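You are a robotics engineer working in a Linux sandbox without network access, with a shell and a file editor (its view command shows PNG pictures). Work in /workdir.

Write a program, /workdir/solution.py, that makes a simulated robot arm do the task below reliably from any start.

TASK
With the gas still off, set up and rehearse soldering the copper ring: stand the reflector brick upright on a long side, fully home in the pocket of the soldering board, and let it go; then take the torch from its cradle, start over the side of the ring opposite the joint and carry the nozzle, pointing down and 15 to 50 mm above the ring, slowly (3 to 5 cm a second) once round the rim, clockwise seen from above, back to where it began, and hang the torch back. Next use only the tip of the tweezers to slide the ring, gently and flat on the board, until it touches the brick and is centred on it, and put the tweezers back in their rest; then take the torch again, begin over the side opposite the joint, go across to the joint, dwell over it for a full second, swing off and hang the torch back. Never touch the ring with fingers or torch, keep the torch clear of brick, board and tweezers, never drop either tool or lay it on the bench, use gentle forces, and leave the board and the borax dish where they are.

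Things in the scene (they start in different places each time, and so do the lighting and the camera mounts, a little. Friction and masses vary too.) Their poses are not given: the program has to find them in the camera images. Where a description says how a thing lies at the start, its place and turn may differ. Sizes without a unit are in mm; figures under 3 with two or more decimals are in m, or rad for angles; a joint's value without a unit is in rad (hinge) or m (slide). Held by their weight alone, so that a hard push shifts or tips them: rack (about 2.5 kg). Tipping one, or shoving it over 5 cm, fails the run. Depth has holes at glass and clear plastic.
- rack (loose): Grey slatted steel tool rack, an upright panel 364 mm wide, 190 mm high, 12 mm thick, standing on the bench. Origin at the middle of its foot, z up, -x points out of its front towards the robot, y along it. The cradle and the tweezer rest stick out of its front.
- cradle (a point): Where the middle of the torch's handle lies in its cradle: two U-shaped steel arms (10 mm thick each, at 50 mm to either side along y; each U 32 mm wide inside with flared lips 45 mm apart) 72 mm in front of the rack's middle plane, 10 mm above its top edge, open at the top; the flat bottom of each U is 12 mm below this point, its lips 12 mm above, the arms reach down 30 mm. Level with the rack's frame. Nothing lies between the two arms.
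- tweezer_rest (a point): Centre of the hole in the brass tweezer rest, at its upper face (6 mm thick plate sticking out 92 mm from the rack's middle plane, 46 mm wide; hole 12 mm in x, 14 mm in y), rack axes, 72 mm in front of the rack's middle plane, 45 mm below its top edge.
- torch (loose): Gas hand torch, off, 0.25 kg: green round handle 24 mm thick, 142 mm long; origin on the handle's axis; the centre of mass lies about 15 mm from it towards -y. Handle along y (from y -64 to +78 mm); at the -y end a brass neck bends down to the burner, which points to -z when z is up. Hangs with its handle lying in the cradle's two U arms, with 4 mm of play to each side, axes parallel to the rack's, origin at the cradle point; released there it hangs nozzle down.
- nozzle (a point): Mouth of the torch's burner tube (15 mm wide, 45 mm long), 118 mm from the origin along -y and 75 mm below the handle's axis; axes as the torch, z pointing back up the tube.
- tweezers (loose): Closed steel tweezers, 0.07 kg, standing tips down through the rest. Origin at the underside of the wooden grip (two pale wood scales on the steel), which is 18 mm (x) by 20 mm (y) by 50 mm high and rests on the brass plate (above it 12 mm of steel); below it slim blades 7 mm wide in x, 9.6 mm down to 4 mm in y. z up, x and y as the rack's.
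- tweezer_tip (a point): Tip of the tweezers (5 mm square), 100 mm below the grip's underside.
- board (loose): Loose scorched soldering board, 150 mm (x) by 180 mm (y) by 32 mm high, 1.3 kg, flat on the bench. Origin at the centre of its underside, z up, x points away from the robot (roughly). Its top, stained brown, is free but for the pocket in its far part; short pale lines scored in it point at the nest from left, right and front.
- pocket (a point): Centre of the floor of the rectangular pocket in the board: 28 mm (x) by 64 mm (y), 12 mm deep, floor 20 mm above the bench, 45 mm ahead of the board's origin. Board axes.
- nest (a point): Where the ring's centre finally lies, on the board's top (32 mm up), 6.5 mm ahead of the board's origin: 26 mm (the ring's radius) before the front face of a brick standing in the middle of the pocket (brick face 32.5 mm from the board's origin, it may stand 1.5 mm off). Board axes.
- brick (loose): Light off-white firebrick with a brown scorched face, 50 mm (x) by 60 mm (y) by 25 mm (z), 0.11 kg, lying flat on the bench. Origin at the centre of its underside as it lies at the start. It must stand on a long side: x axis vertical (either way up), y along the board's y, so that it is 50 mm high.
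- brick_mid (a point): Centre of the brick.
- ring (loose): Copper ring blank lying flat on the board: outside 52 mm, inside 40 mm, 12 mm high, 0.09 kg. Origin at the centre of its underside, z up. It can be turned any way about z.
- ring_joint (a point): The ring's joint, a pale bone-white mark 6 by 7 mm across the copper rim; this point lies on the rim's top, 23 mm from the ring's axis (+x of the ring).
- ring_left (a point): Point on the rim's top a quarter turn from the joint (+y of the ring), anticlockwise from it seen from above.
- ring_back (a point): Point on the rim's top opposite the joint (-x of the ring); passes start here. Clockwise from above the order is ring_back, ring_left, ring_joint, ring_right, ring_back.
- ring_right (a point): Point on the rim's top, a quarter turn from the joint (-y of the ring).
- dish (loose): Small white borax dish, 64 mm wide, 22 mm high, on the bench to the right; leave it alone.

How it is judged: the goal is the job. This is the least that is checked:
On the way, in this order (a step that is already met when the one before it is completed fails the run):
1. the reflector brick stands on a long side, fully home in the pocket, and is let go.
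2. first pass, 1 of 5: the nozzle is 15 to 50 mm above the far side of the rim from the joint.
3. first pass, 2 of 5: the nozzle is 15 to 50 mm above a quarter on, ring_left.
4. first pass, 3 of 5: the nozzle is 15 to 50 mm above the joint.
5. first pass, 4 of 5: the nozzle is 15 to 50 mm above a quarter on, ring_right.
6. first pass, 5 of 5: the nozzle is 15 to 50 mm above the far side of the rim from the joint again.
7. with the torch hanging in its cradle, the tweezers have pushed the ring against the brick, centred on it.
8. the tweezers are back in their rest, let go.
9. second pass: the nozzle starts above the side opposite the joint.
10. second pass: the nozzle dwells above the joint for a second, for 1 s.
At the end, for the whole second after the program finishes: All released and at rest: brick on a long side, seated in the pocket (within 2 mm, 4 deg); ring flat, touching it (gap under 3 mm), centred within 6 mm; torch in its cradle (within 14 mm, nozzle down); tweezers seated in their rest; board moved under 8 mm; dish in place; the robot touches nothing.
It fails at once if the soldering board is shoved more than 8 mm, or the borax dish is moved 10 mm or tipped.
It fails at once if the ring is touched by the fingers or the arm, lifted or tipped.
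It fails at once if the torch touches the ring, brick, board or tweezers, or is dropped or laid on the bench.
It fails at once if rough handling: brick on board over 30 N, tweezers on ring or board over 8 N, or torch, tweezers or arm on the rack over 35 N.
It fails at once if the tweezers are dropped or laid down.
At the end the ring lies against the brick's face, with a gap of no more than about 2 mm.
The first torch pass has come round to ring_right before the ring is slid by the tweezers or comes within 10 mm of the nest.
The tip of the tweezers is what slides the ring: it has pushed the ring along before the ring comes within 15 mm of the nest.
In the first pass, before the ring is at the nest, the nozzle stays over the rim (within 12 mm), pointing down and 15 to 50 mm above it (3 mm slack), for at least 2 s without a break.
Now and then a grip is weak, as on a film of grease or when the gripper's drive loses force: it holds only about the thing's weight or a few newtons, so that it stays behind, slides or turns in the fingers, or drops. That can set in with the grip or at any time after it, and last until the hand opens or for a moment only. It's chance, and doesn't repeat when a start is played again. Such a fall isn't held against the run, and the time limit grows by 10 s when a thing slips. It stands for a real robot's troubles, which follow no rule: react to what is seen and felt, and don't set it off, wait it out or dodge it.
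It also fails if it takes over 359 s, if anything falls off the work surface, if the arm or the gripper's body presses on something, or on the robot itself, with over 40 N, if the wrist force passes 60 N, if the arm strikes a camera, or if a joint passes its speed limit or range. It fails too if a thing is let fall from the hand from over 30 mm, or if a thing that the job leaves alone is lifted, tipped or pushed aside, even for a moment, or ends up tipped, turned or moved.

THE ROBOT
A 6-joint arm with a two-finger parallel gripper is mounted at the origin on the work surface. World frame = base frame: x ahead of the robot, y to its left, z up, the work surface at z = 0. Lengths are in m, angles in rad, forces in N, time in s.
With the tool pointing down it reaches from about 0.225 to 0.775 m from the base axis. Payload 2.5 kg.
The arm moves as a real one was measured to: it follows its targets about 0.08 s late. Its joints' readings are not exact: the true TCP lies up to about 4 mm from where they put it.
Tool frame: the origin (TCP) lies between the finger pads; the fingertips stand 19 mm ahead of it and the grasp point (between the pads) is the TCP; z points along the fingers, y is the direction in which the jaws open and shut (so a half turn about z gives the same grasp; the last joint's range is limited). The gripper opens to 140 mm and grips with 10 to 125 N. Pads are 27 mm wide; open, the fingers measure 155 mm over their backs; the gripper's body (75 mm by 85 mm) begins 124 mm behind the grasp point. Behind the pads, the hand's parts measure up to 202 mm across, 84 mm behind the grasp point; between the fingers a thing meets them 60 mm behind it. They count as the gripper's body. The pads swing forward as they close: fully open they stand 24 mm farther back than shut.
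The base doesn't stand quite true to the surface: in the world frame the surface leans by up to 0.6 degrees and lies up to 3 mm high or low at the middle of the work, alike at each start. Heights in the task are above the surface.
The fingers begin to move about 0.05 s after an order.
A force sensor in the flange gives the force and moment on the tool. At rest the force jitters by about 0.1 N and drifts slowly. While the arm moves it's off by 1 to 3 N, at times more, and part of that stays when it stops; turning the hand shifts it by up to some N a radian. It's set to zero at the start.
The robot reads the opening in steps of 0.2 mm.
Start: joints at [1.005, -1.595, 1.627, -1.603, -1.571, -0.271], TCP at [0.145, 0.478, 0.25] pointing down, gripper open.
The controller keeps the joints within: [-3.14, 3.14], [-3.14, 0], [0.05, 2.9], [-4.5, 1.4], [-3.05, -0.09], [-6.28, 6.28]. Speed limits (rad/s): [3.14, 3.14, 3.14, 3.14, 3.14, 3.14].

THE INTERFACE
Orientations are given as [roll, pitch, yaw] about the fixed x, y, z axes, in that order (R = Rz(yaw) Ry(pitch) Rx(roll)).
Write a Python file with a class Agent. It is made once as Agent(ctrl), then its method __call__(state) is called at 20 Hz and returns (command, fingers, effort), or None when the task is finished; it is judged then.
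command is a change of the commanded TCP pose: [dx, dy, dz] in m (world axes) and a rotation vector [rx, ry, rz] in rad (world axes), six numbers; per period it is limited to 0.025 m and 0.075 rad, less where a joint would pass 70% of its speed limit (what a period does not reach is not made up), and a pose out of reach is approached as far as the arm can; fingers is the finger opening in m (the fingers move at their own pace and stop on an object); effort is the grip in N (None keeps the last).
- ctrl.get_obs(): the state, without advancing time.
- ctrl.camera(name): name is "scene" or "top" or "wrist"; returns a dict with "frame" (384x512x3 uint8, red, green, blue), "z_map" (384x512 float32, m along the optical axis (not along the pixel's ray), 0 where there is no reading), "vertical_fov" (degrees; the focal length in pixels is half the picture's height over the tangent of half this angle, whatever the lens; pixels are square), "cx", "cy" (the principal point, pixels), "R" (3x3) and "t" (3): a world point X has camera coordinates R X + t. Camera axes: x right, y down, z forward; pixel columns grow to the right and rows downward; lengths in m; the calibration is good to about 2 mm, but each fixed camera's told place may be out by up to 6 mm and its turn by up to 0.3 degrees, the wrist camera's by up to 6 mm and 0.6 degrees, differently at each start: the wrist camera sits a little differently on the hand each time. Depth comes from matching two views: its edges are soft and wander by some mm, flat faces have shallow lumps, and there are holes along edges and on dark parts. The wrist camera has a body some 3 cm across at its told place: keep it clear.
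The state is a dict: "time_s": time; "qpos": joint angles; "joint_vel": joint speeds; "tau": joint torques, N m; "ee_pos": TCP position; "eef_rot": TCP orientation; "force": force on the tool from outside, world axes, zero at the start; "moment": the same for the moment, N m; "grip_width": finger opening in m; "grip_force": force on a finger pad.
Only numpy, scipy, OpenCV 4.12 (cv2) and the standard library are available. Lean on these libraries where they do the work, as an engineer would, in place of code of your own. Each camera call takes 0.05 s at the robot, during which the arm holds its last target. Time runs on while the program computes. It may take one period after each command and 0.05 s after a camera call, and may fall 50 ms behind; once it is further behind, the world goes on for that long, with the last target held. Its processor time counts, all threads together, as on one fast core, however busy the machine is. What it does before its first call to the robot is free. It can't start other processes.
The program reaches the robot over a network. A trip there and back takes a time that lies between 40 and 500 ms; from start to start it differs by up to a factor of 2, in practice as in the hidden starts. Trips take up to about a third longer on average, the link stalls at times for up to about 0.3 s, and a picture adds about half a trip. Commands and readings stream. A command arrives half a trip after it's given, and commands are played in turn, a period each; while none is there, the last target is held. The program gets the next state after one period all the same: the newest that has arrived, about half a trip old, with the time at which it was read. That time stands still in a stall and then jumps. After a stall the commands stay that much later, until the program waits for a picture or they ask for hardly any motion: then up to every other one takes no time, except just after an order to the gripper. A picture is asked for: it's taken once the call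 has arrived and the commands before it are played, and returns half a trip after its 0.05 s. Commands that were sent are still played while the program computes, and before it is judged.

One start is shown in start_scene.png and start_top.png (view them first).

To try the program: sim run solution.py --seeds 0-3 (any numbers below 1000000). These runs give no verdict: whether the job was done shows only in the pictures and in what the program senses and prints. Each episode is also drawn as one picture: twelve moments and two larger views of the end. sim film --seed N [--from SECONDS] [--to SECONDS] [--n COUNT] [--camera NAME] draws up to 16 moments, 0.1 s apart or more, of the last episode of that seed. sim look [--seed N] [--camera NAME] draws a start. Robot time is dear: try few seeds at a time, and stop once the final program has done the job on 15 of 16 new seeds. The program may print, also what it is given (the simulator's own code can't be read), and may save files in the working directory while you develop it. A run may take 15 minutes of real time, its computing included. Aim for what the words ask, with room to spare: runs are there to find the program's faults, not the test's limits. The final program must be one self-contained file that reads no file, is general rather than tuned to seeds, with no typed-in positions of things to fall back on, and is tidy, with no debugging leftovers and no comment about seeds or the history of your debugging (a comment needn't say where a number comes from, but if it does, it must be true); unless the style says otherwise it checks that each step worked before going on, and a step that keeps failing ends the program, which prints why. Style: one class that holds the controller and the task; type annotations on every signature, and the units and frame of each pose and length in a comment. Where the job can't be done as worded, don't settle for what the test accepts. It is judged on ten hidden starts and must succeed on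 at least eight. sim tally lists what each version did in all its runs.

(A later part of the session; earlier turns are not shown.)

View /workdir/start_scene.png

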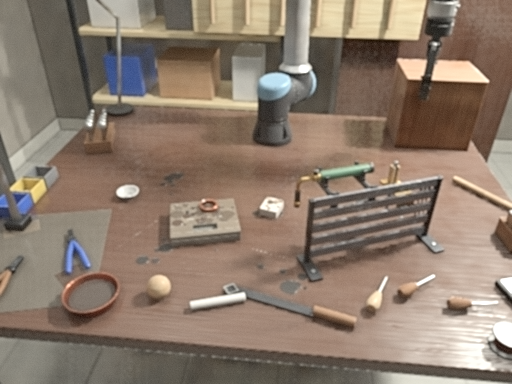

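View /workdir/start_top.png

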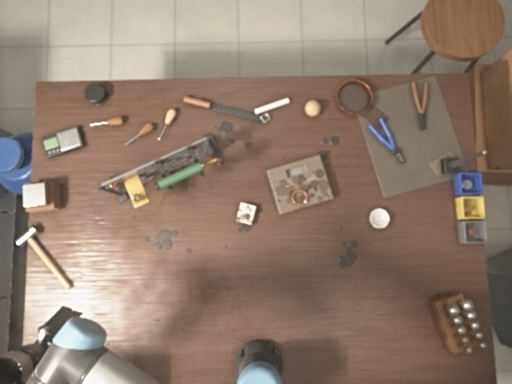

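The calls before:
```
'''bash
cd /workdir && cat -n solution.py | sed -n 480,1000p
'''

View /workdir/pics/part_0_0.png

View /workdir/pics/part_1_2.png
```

```text
   480	            yield from self._move(self.target @ self._pose((0, 0, -0.07)), 0.15)
   481	
   482	    def _release(self) -> Steps:
   483	        """Let go and back away."""
   484	        name = self.held
   485	        self._let_go()
   486	        yield from self._set_fingers(self.OPENING[name])
   487	        yield from self._move(self.target @ self._pose((0, 0, -0.055)), 0.12)
   488	
   489	    def _let_go(self) -> None:
   490	        self.poses[self.held] = self._tcp() @ self.in_hand
   491	        self.held = self.held_width = None
   492	        self.tool_in_use = self.watch_force = False
   493	
   494	    def _carrying(self, pose: Pose) -> Pose:
   495	        """TCP pose (world) that puts the held thing at `pose` (world)."""
   496	        return pose @ inv(self.in_hand)
   497	
   498	    def _inspect(self) -> Generator[Array, None, View]:
   499	        """Measure how the held thing sits in the hand: between flat pads it can only slide,
   500	        turn about the jaw axis or, being round, roll."""
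   501	        view = yield from self._look()
   502	        name, before = self.held, view.tcp @ self.in_hand
   503	        axes = [view.tcp[:3, 1]] + ([before[:3, 1]] if name == "torch" else [])
   504	        pose, support = self._best_fit(view, name, [before, self._raised(before, -0.008)], axes)
   505	        if support < (0.8 if name == "torch" else 0.75) or self._shift(name, before, pose) > 0.004:
   506	            slides, turns = (0, 0.008, 0.016, 0.026), np.radians([0, 7, -7, 15, -15, 25, -25, 40, -40, 60, -60])  # m, rad
   507	            guesses = [view.tcp @ self._pose((0, 0, slide), (0, turn, 0)) @ self.in_hand for slide in slides for turn in turns]
   508	            pose, support = self._best_fit(view, name, guesses + self._rolled(name, pose if support else before, np.pi), axes)
   509	        if support < self.TRACKED:
   510	            raise RuntimeError(f"the {name} cannot be made out in the hand")
   511	        self.in_hand = inv(view.tcp) @ pose
   512	        return view
   513	
   514	    def _check_hold(self) -> Generator[Array, None, View]:
   515	        """Inspect the held thing, which must not have moved in the hand."""
   516	        before = self.in_hand
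   517	        view = yield from self._inspect()
   518	        if self._shift(self.held, before, self.in_hand) > self.SLIP:
   519	            raise RuntimeError(f"the {self.held} moved in the hand")
   520	        return view
   521	
   522	    def _shift(self, name: str, a: Pose, b: Pose) -> float:
   523	        """Farthest (m) that any part of a thing moves between two poses in the same frame."""
   524	        return float(norm(self._apply(a, self.shells[name]) - self._apply(b, self.shells[name]), axis=1).max())
   525	
   526	    def _recover(self) -> Steps:
   527	        """After trouble, go on if the grip is firm and true. Otherwise empty the hand,
   528	        and get a tool that is out back into its holder."""
   529	        self.held_width, self.watch_force = None, False
   530	        yield from self._settle()
   531	        if self.held and self.state["grip_width"] < 0.004:
   532	            self._say(f"the {self.held} left the hand")
   533	            self.work_seen = False
   534	            self._let_go()
   535	        if self.held:
   536	            self.held_width = self.state["grip_width"]
   537	            yield from self._inspect()
   538	            firm = (self.state["grip_force"] > 0.7 * self.effort
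   539	                    and self._shift(self.held, self.as_gripped, self.in_hand) < self.SLIP)
   540	            if firm and (self.held == "brick" or self.tool_in_use):
   541	                self.watch_force = True
   542	                yield from self._lift_clear()
   543	                return
   544	        elif self.target[2, 3] < 0.26:
   545	            yield from self._move(self.target @ self._pose((0, 0, -0.06)), 0.1)
   546	        if self.held == "brick":
   547	            yield from self._set_brick_down()
   548	        elif self.tool_out:
   549	            if self.held and not self._over_holder():
   550	                yield from self._lift_clear()
   551	            yield from self._stow()
   552	
   553	    def _over_holder(self) -> bool:
   554	        """Whether the held thing is a tool in or above its holder."""
   555	        return self.held in self.HOLDERS and norm(self._from_home(self.held, self.target @ self.in_hand)[:2]) < 0.03
   556	
   557	    def _lift_clear(self) -> Steps:
   558	        """Raise the held thing straight out of its holder, or above what is on the board."""
   559	        pose = self.target @ self.in_hand  # world
   560	        if self._over_holder():
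   561	            lift = self.poses["rack"][:3, 2] * max(self.CLEAR[self.held] - self._from_home(self.held, pose)[2], 0.0)
   562	        else:
   563	            lift = self.UP * max(0.08 - self._lowest(self._hull(self.held, pose)), 0.0)
   564	        yield from self._move(self._pose(lift) @ self.target, 0.1)
   565	
   566	    def _set_brick_down(self) -> Steps:
   567	        """Put the brick back where it was picked up, to be gripped anew."""
   568	        if norm((self.target - self.picked_at)[:2, 3]) > 0.02:
   569	            yield from self._lift_clear()
   570	            yield from self._travel(self._raised(self.picked_at, 0.06) @ self._pose((0, 0, -0.04)))
   571	            yield from self._move(self._raised(self.picked_at, 0.04), 0.1)
   572	            yield from self._inspect()
   573	        lying, hanging = (self._lowest(self._hull("brick", self.picked_at @ in_hand))
   574	                          for in_hand in (self.as_gripped, self.in_hand))  # m, world
   575	        down = self._raised(self.picked_at, max(lying - hanging, 0.0) + 0.001)
   576	        yield from self._creep([(down, 0.015)], 3.0)
   577	        yield from self._release()
   578	
   579	    def _search(self, name: str, near: Array) -> Steps:
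   580	        """Look for a loose thing from above, starting at `near` (m, world)."""
   581	        self.opening = self.VIEW_OPENING
   582	        self.poses.pop(name, None)
   583	        try:
   584	            places = [near[:2] + offset for offset in ((0, 0), (-0.13, 0), (0.12, 0), (0, 0.17), (0, -0.17))]  # m, world
   585	            for _ in range(len(places)):
   586	                place = places.pop(0) - (0.07, 0)  # m, world; puts the camera rather than the fingers there
   587	                yield from self._travel(self._hand((*place * np.clip(norm(place), 0.3, 0.68) / norm(place), 0.26), 0.0))
   588	                view = yield from self._look()
   589	                strays = self._strays(view)
   590	                pose, support = self._best_fit(view, name, self._guess_loose(view, name, strays))
   591	                whole = self._in_frame(view, self._project(view, self._apply(pose, self.shells[name]))[0]).all()
   592	                if support >= self.FOUND[name] and whole:
   593	                    self.poses[name] = pose
   594	                    points = np.vstack(strays + [self.clutter])[::3]
   595	                    self.clutter = points[(points[:, 2] < 0.06) & (self._gaps(points, self._hull(name, pose)) > 0.008)]
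   596	                    return
   597	                if support >= self.TRACKED and norm(pose[:2, 3] - place - (0.07, 0)) > 0.03:
   598	                    places.insert(0, pose[:2, 3])
   599	            raise RuntimeError(f"the {name} cannot be found")
   600	        finally:
   601	            self.poses.setdefault(name, self._pose((near[0], near[1], 0)))
   602	
   603	    # ------------------------------------------------------------------ motion
   604	
   605	    def _tcp(self) -> Pose:
   606	        """Measured TCP pose, world."""
   607	        return self._pose(self.state["ee_pos"], Rotation.from_euler("xyz", self.state["eef_rot"]).as_rotvec())
   608	
   609	    def _tick(self, goal: Pose) -> Steps:
   610	        """Command the TCP pose `goal` (world) for one period, and watch the grip."""
   611	        turn = Rotation.from_matrix(goal[:3, :3] @ self.target[:3, :3].T).as_rotvec()
   612	        command = np.r_[goal[:3, 3] - self.target[:3, 3], turn]
   613	        self.target = goal
   614	        self.yaw += self._wrap(self._split(goal)[0] - self.yaw)
   615	        yield command
   616	        if self.held_width is not None and abs(self.state["grip_width"] - self.held_width) > 0.004:
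   617	            raise RuntimeError(f"the {self.held} slipped")
   618	        if self.watch_force and self.state["grip_force"] < 0.4 * self.effort:
   619	            raise RuntimeError(f"the grip on the {self.held} went weak")
   620	
   621	    def _wait(self, seconds: float) -> Steps:
   622	        end = self.state["time_s"] + seconds
   623	        while self.state["time_s"] < end:
   624	            yield from self._tick(self.target)
   625	
   626	    def _settle(self) -> Steps:
   627	        """Wait until the readings show the arm at its target, or show that it gets no nearer."""
   628	        deadline = self.state["time_s"] + 1.5
   629	        while self.state["time_s"] < deadline:
   630	            yield from self._tick(self.target)
   631	            distance, angle = self._apart(self._tcp(), self.target)
   632	            if distance < 0.0006 and angle < 0.003 and max(abs(self.state["joint_vel"])) < 0.008:
   633	                return
   634	
   635	    def _between(self, start: Pose, goal: Pose, shares: Vector) -> list[Pose]:
   636	        """TCP poses (world) at the given shares of the straight way from `start` to `goal` (world)."""
   637	        (yaw0, lean0), (yaw1, lean1) = self._split(start), self._split(goal)
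   638	        yaw0 = self.yaw + self._wrap(yaw0 - self.yaw)
   639	        yaw1 = yaw0 + self._wrap(yaw1 - yaw0)
   640	        if abs(yaw1) > 4.0 and abs(yaw1 - yaw0) > 0.3:  # go the long way round rather than wind up the last joint
   641	            yaw1 = self._wrap(yaw1)
   642	        return [self._pose(start[:3, 3] + u * (goal[:3, 3] - start[:3, 3]), lean0 + u * (lean1 - lean0))
   643	                @ self._hand((0, 0, 0), yaw0 + u * (yaw1 - yaw0)) for u in shares]
   644	
   645	    def _extent(self, start: Pose, goal: Pose) -> tuple[float, float]:
   646	        """Length (m) and turn (rad) of the way between two TCP poses (world)."""
   647	        distance, angle = self._apart(start, self._between(start, goal, [0.25])[0])
   648	        return 4 * distance, 4 * angle
   649	
   650	    def _move(self, goal: Pose, speed: float) -> Steps:
   651	        """Move smoothly in a straight line to the TCP pose `goal` (world), at up to `speed` m/s."""
   652	        distance, angle = self._extent(self.target, goal)
   653	        if distance < 1e-5 and angle < 1e-4:
   654	            return
   655	        seconds = max(1.5 * distance / speed, 1.5 * angle / 1.2, np.sqrt(6 * distance / 0.8), np.sqrt(6 * angle / 3.0))
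   656	        u = np.linspace(0, 1, int(seconds / self.PERIOD) + 2)[1:]
   657	        for pose in self._between(self.target, goal, u * u * (3 - 2 * u)):
   658	            yield from self._tick(pose)
   659	
   660	    def _creep(self, stages: list[tuple[Pose, float]], limit: float) -> Generator[Array, None, bool]:
   661	        """Move through TCP poses (world), each at its speed (m/s), unless the force against the motion
   662	        rises by `limit` N: then return to where that began. Tell whether the end was reached."""
   663	        start, goal = self.target, stages[-1][0]
   664	        way = goal[:3, 3] - start[:3, 3]
   665	        if norm(way) < 0.0005:
   666	            return True
   667	        path = [start]
   668	        for pose, speed in stages:
   669	            count = int(self._apart(path[-1], pose)[0] / speed / self.PERIOD) + 1
   670	            path += self._between(path[-1], pose, np.linspace(0, 1, count + 1)[1:])
   671	        yield from self._settle()
   672	        against: list[float] = []  # N, including the sensor's offset
   673	        free = start
   674	        for step, pose in enumerate([start] * 3 + path + [goal] * 25):
   675	            yield from self._tick(pose)
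   676	            against.append(-self.state["force"] @ way / norm(way))
   677	            rise = np.array(against[-2:]) - np.mean(against[:7])
   678	            if rise.min() > limit or rise[-1] > 2.5 * limit:
   679	                yield from self._move(free, 0.1)
   680	                yield from self._settle()
   681	                return False
   682	            if rise[-1] < limit:
   683	                free = self._tcp()
   684	            if step > len(path) + 8 and self._apart(self._tcp(), goal)[0] < 0.0006:
   685	                break
   686	        return True
   687	
   688	    def _travel(self, goal: Pose) -> Steps:
   689	        """Go to the TCP pose `goal` (world) by the shortest route that keeps clear of things."""
   690	        obstacles = self._obstacles(self.held)
   691	        routes = [[goal]] + [[self._raised(end, max(level - end[2, 3], 0.0)) for end in (self.target, goal)] + [goal]
   692	                             for level in np.arange(min(self.target[2, 3], goal[2, 3]) + 0.04, 0.45, 0.05)]
   693	        best, least = routes[0], np.inf
   694	        for route in routes:
   695	            legs = [(start, end, *self._extent(start, end)) for start, end in zip([self.target] + route, route)]
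   696	            cost = sum(2 * distance for _, _, distance, _ in legs)
   697	            for start, end, distance, angle in legs:
   698	                if cost < least:
   699	                    for pose in self._between(start, end, np.linspace(0, 1, int(distance / 0.02 + angle / 0.2) + 2)[1:]):
   700	                        boxes = self._hand_boxes(pose, max(self.opening, self.WIDTH.get(self.held, 0.0)))
   701	                        boxes += self._hull(self.held, pose @ self.in_hand) if self.held else []
   702	                        gap = min(self._gaps(obstacles, boxes).min(), self._lowest(boxes) - 0.01)  # m
   703	                        cost += 10 * max(1 - gap / 0.025, 0.0) ** 4
   704	            if cost < least:
   705	                best, least = route, cost
   706	        for pose in best:
   707	            yield from self._move(pose, 0.22 if self.held else 0.3)
   708	        for _ in range(3):
   709	            yield from self._settle()
   710	            if self._apart(self._tcp(), goal)[0] < 0.001:
   711	                return
   712	            self.target = self._tcp()  # the controller clipped part of the way
   713	            yield from self._move(goal, 0.1)
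   714	        raise RuntimeError("the arm cannot reach its goal")
   715	
   716	    def _set_fingers(self, opening: float) -> Steps:
   717	        """Order an opening (m) and wait until the fingers have moved and stopped."""
   718	        self.opening = opening
   719	        start, history = self.state["time_s"], []
   720	        while self.state["time_s"] < start + 3.0:
< truncated lines 242-320 >
...._told_pose(picture), picture["z_map"]
   800	        tcp = camera @ inv(self.mount)
   801	        if wrist:
   802	            camera, depth = tcp @ self.mount_error @ self.mount, depth * self.depth_scale
   803	        focal = depth.shape[0] / 2 / np.tan(np.radians(picture["vertical_fov"]) / 2)  # pixels
   804	        centre = np.array([picture["cx"], picture["cy"]])  # pixels
   805	        rays = np.dstack([(np.dstack(np.indices(depth.shape)[::-1]) - centre) / focal, np.ones(depth.shape)])
   806	        return View(picture=picture, camera=camera, tcp=tcp, focal=focal, centre=centre,
   807	                    points=self._apply(camera, rays * np.where(depth > 0, depth, np.nan)[..., None]),
   808	                    colour=cv2.GaussianBlur(picture["frame"].astype(np.float32), (0, 0), 0.6),
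   809	                    nearest=cv2.erode(np.where(depth > 0, depth, 9).astype(np.float32), np.ones((5, 5))))
   810	
   811	    def _project(self, view: View, points: Array) -> tuple[Array, Array]:
   812	        """Pixels (column, row) and depths (m) of `points` (m, world)."""
   813	        local = self._apply(inv(view.camera), points)
   814	        return (local[..., :2] / local[..., 2:] * view.focal + view.centre).astype(np.float32), local[..., 2]
   815	
   816	    @staticmethod
   817	    def _in_frame(view: View, pixels: Array) -> Array:
   818	        """Which `pixels` (column, row) lie well inside the picture."""
   819	        return np.all((pixels > 4) & (pixels < np.array(view.nearest.shape[::-1]) - 5), axis=1)
   820	
   821	    def _calibrate(self, pictures: list[dict[str, Any]]) -> None:
   822	        """Find the wrist camera's true mount and depth scale, from views of the board and of the fingers."""
   823	        corners = np.array([(x, y, self.BOARD_TOP) for x in (-0.075, 0.075) for y in (-0.09, 0.09)])  # m, board frame
   824	        for _ in range(2):
   825	            views, seen = [self._view(picture) for picture in pictures], []
   826	            for view in views:
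   827	                self._measure(view, "board", [self._guess_board(view, 0.003)])
   828	                seen.append(self._apply(inv(view.camera) @ self.poses["board"], corners))  # m, camera frame
   829	
   830	            def spread(x: Array) -> Array:
   831	                mount = self._pose((x[0], x[1], 0), (x[2], x[3], 0)) @ self.mount_error @ self.mount
   832	                world = np.array([self._apply(view.tcp @ mount, points * (1 + x[4])) for view, points in zip(views, seen)])
   833	                return (world - world.mean(axis=0)).ravel()
   834	
   835	            best = least_squares(spread, np.zeros(5))
   836	            if best.fun.std() > 0.001:
   837	                raise RuntimeError("the views of the board disagree")
   838	            self.mount_error = self._pose((*best.x[:2], 0), (*best.x[2:4], 0)) @ self.mount_error
   839	            self.depth_scale *= 1 + best.x[4]
   840	        # Turning shows neither a shift along the tool axis nor a twist about it. The fingers do: at
   841	        # VIEW_OPENING they have side faces at x = 0.0115 and ledges at z = -0.0687 (m, tool frame).
   842	        view = self._view(pictures[-1])
   843	        hand = self._apply(inv(view.tcp), view.points).reshape(-1, 3)
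   844	        sides = [hand[np.all(abs(hand - (0.0115, y, -0.092)) < (0.002, 0.03, 0.017), axis=1)] for y in (-0.05, 0.05)]
   845	        ledges = hand[np.all(abs(abs(hand) - (0, 0.057, 0.0687)) < (0.004, 0.003, 0.010), axis=1)]
   846	        if min(map(len, sides + [ledges])) < 50:
   847	            raise RuntimeError("the fingers are not seen where they should be")
   848	        span = np.median(sides[1], axis=0) - np.median(sides[0], axis=0)
   849	        self.mount_error = self._pose((0, 0, -0.0687 - np.median(ledges[:, 2])), (0, 0, span[0] / span[1])) @ self.mount_error
   850	        view = self._view(pictures[-1])
   851	        self._measure(view, "board", [self._guess_board(view, 0.003)])
   852	
   853	    # ------------------------------------------------------------------ first guesses
   854	
   855	    def _measure_bench(self, view: View) -> Array:
   856	        """Update the bench's plane. Returns each pixel's height above it (m); NaN out of the arm's range."""
   857	        points = view.points
   858	        radius = np.hypot(points[..., 0], points[..., 1])
   859	        near = (radius > 0.2) & (radius < 0.85) & (points[..., 0] > 0.15)
   860	        low = points[near & (abs(points[..., 2]) < 0.025)][::20]
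   861	        if len(low) < 100:
   862	            raise RuntimeError("the bench is not seen")
   863	        self.bench = least_squares(lambda p: low[:, :2] @ p[:2] + p[2] - low[:, 2], (0, 0, np.median(low[:, 2])),
   864	                                   loss="cauchy", f_scale=0.001).x
   865	        return np.where(near, points[..., 2] - points[..., :2] @ self.bench[:2] - self.bench[2], np.nan)
   866	
   867	    def _strays(self, view: View) -> list[Array]:
   868	        """Points (m, world) of each lump on the bench that is neither the hand nor a known thing."""
   869	        mask = (self._measure_bench(view) > 0.004) & (self._apply(inv(view.tcp), view.points)[..., 2] > 0.025)
   870	        mask[mask] = self._gaps(view.points[mask], self._known_boxes()) > 0.004
   871	        return self._blobs(view, mask, 100)
   872	
   873	    @staticmethod
   874	    def _blobs(view: View, mask: Array, least: int) -> list[Array]:
   875	        """Points (m, world) of each connected part of `mask` with at least `least` pixels, largest first."""
   876	        _, labels, stats, _ = cv2.connectedComponentsWithStats(cv2.medianBlur(mask.astype(np.uint8), 3), connectivity=4)
   877	        areas = stats[1:, cv2.CC_STAT_AREA]
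   878	        return [view.points[(labels == i + 1) & mask] for i in np.argsort(-areas) if areas[i] >= least]
   879	
   880	    def _rectangle(self, points: Array, normal: Array) -> tuple[Pose, Array]:
   881	        """Pose (world, y along the long side) and sides (m) of the rectangle around `points` (m, world)
   882	        that lie in a plane with the upward unit vector `normal` (world)."""
   883	        plane = self._pose(np.median(points, axis=0), Rotation.align_vectors(normal, self.UP)[0].as_rotvec())
   884	        local = self._apply(inv(plane), points)
   885	        centre, sides, degrees = cv2.minAreaRect((local[:, :2] * 1000).astype(np.float32))
   886	        angle = np.arctan(np.tan(np.radians(degrees + (90 if sides[0] > sides[1] else 0))))
   887	        return plane @ self._pose((*np.divide(centre, 1000), np.median(local[:, 2])), (0, 0, angle)), np.sort(sides) / 1000
   888	
   889	    def _along(self, points: Array) -> Pose:
   890	        """Frame (world) at the middle of `points` (m, world), with y along them and z upwards."""
   891	        axis = np.linalg.svd(points - points.mean(axis=0), full_matrices=False)[2][0]
   892	        across = np.cross(axis, self.UP) / norm(axis[:2])
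   893	        pose = self._pose(points.mean(axis=0))
   894	        pose[:3, :3] = np.c_[across, axis, np.cross(across, axis)]
   895	        return pose
   896	
   897	    def _level(self, pose: Pose) -> Pose:
   898	        """`pose` (world) with z straight up and y pointing to the robot's left rather than its right."""
   899	        return self._pose(pose[:3, 3], (0, 0, np.arctan(-pose[0, 1] / pose[1, 1])))
   900	
   901	    def _guess_board(self, view: View, slack: float) -> Pose:
   902	        """Rough pose (world) of the board, from the points within `slack` m of the height of its top."""
   903	        for points in self._blobs(view, abs(self._measure_bench(view) - self.BOARD_TOP) < slack, 1000):
   904	            top, sides = self._rectangle(points, self.UP)
   905	            if np.all(abs(sides - (0.15, 0.18)) < 10 * slack):
   906	                return self._raised(top, -self.BOARD_TOP)
   907	        raise RuntimeError("the board is not seen")
   908	
   909	    def _handles(self, view: View) -> list[Pose]:
   910	        """Rough poses (world) of things like the torch's green handle: y along it, either way, z upwards."""
   911	        red, green, blue = np.moveaxis(view.colour, 2, 0)
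   912	        handles = []
   913	        for points in self._blobs(view, (green > 1.12 * red + 3) & (green > blue) & (self._measure_bench(view) > 0.008), 80):
   914	            frame = self._along(points[abs(points[:, 2] - np.median(points[:, 2])) < 0.03])
   915	            local = self._apply(inv(frame), points)
   916	            local = local[norm(local[:, ::2], axis=1) < 0.02]
   917	            if len(local) > 50 and 0.04 < np.ptp(local[:, 1]) < 0.16:
   918	                handles.append(self._along(self._apply(frame, local)) @ self._pose((0, 0, -0.009)))
   919	        return handles
   920	
   921	    def _guess_handle(self, view: View) -> Pose:
   922	        """Rough pose (world) of the handle of the hanging torch, which is the highest green thing."""
   923	        handles = self._handles(view)
   924	        if not handles:
   925	            raise RuntimeError("the torch is not seen")
   926	        return max(handles, key=lambda pose: pose[2, 3])
   927	
   928	    def _guess_loose(self, view: View, name: str, strays: list[Array]) -> list[Pose]:
   929	        """Poses (world) that a thing may have if it is one of the `strays` (points, m, world)."""
   930	        if name == "torch":
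   931	            return [guess for handle in self._handles(view)[:2] for end in (0, np.pi) for y in (0, 0.012, -0.012)
   932	                    for guess in self._rolled(name, handle @ self._pose((0, y, 0), (0, 0, end)), 2.5)]
   933	        guesses = []
   934	        for points in strays[:12]:
   935	            if name == "brick":
   936	                face, sides = self._largest_face(points)
   937	                for size, turn in (((0.05, 0.06, 0.025), 0.0), ((0.025, 0.06, 0.05), np.pi / 2)):  # m; flat or standing
   938	                    if np.all(abs(sides - size[:2]) < 0.012):
   939	                        guesses.append(face @ self._pose((0, 0, -size[2] / 2), (0, turn, 0)))
   940	                continue
   941	            for end in (0, np.pi):  # the tweezers' head may be at either end
   942	                frame = self._along(points) @ self._pose(turn=(0, 0, end))
   943	                local = self._apply(inv(frame), points)
   944	                grip = local[abs(local[:, 1].max() - 0.037 - local[:, 1]) < 0.02]
   945	                if len(grip) > 80 and np.ptp(grip[:, 0]) < 0.035:
   946	                    centre = (np.median(grip[:, 0]), local[:, 1].max() - 0.037, np.percentile(grip[:, 2], 70) - 0.0095)
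   947	                    if np.all(norm(self.fixtures - self._apply(frame, centre), axis=1) > 0.015):  # not some other tool
   948	                        guesses += [frame @ self._pose(centre, (pitch - np.pi / 2, 0, 0)) @ self._pose((0, 0, -0.025), (0, 0, roll))
   949	                                    for pitch in (0.0, -0.07) for roll in (0, np.pi / 2)]
   950	        return guesses
   951	
   952	    def _rolled(self, name: str, pose: Pose, limit: float) -> list[Pose]:
   953	        """`pose` (world) and, as its round handle hides how the torch is rolled, its rolls of up to `limit` rad."""
   954	        count = int(limit / 0.3) if name == "torch" else 0
   955	        return [pose @ self._pose(turn=(0, 0.3 * step, 0)) for step in range(-count, count + 1)]
   956	
   957	    def _largest_face(self, points: Array) -> tuple[Pose, Array]:
   958	        """Pose (world) and sides (m) of the rectangle around the largest flat part of `points` (m, world)."""
   959	        corners = np.random.default_rng(0).choice(points, (60, 3))
   960	        normals = np.cross(corners[:, 1] - corners[:, 0], corners[:, 2] - corners[:, 0])
   961	        normals /= norm(normals, axis=1, keepdims=True) + 1e-12
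   962	        inliers = (abs(points @ normals.T - np.sum(corners[:, 0] * normals, axis=1)) < 0.002) & normals.any(axis=1)
   963	        face = points[inliers[:, inliers.sum(axis=0).argmax()]]
   964	        normal = np.linalg.svd(face - face.mean(axis=0), full_matrices=False)[2][2]
   965	        return self._rectangle(face, np.copysign(1, normal[2]) * normal)
   966	
   967	    # ------------------------------------------------------------------ measuring
   968	
   969	    def _measure(self, view: View, name: str, guesses: list[Pose] | None = None, axes: list[Array] | None = None) -> None:
   970	        """Update the pose of a thing, starting from `guesses` (world) or from where it was last seen."""
   971	        pose, support = self._best_fit(view, name, guesses or [self.poses[name]], axes)
   972	        if support < self.TRACKED:
   973	            raise RuntimeError(f"the {name} is not seen where expected")
   974	        self.poses[name] = pose
   975	
   976	    def _best_fit(self, view: View, name: str, guesses: list[Pose], axes: list[Array] | None = None) -> tuple[Pose, float]:
   977	        """Of the fits from `guesses` (world), the pose (world) that explains most, and its support."""
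   978	        fits = [self._fit(view, name, guess, axes) for guess in guesses if not self._sunk(name, guess, 0.02)]
   979	        fits = [fit for fit in fits if not self._sunk(name, fit[0], 0.006)]
   980	        return max(fits, default=(np.eye(4), 0.0),
   981	                   key=lambda fit: (fit[1] >= self.FOUND.get(name, 0), fit[1] >= self.TRACKED, fit[2]))[:2]
   982	
   983	    def _sunk(self, name: str, pose: Pose, depth: float) -> bool:
   984	        """Whether a thing at `pose` (world) would reach over `depth` m into the bench."""
   985	        return bool(self._apply(pose, self.models[name][:, :3])[:, 2].min() < self.bench @ (*pose[:2, 3], 1) - depth)
   986	
   987	    def _fit(self, view: View, name: str, pose: Pose, axes: list[Array] | None) -> tuple[Pose, float, float]:
   988	        """Fit a model's faces to the depth and its edges to the colour edges, starting at `pose` (world)
   989	        and turning only about `axes` (world), if given. Returns the pose (world), its support (the share
   990	        of the samples in sight that the picture confirms) and its score (confirmed less refuted samples)."""
   991	        model = self.models[name]
   992	        is_edge, is_limb = model[:, 9] > 0, model[:, 9] == 2
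   993	        size = np.array(view.nearest.shape[::-1])
   994	        turns = np.eye(3) if axes is None else np.reshape(axes, (-1, 3)).T
   995	        damping = np.diag([0.3] * 3 + [3e-4] * turns.shape[1])
   996	        for gate in (0.007, 0.005, 0.003, 0.002, 0.002, 0.0015):  # m, farthest a match may lie
   997	            points, normals = self._apply(pose, model[:, :3]), model[:, 3:6] @ pose[:3, :3].T
   998	            rays = points - view.camera[:3, 3]
   999	            rays /= norm(rays, axis=1, keepdims=True)
  1000	            facing = -np.sum(normals * rays, axis=1)
```

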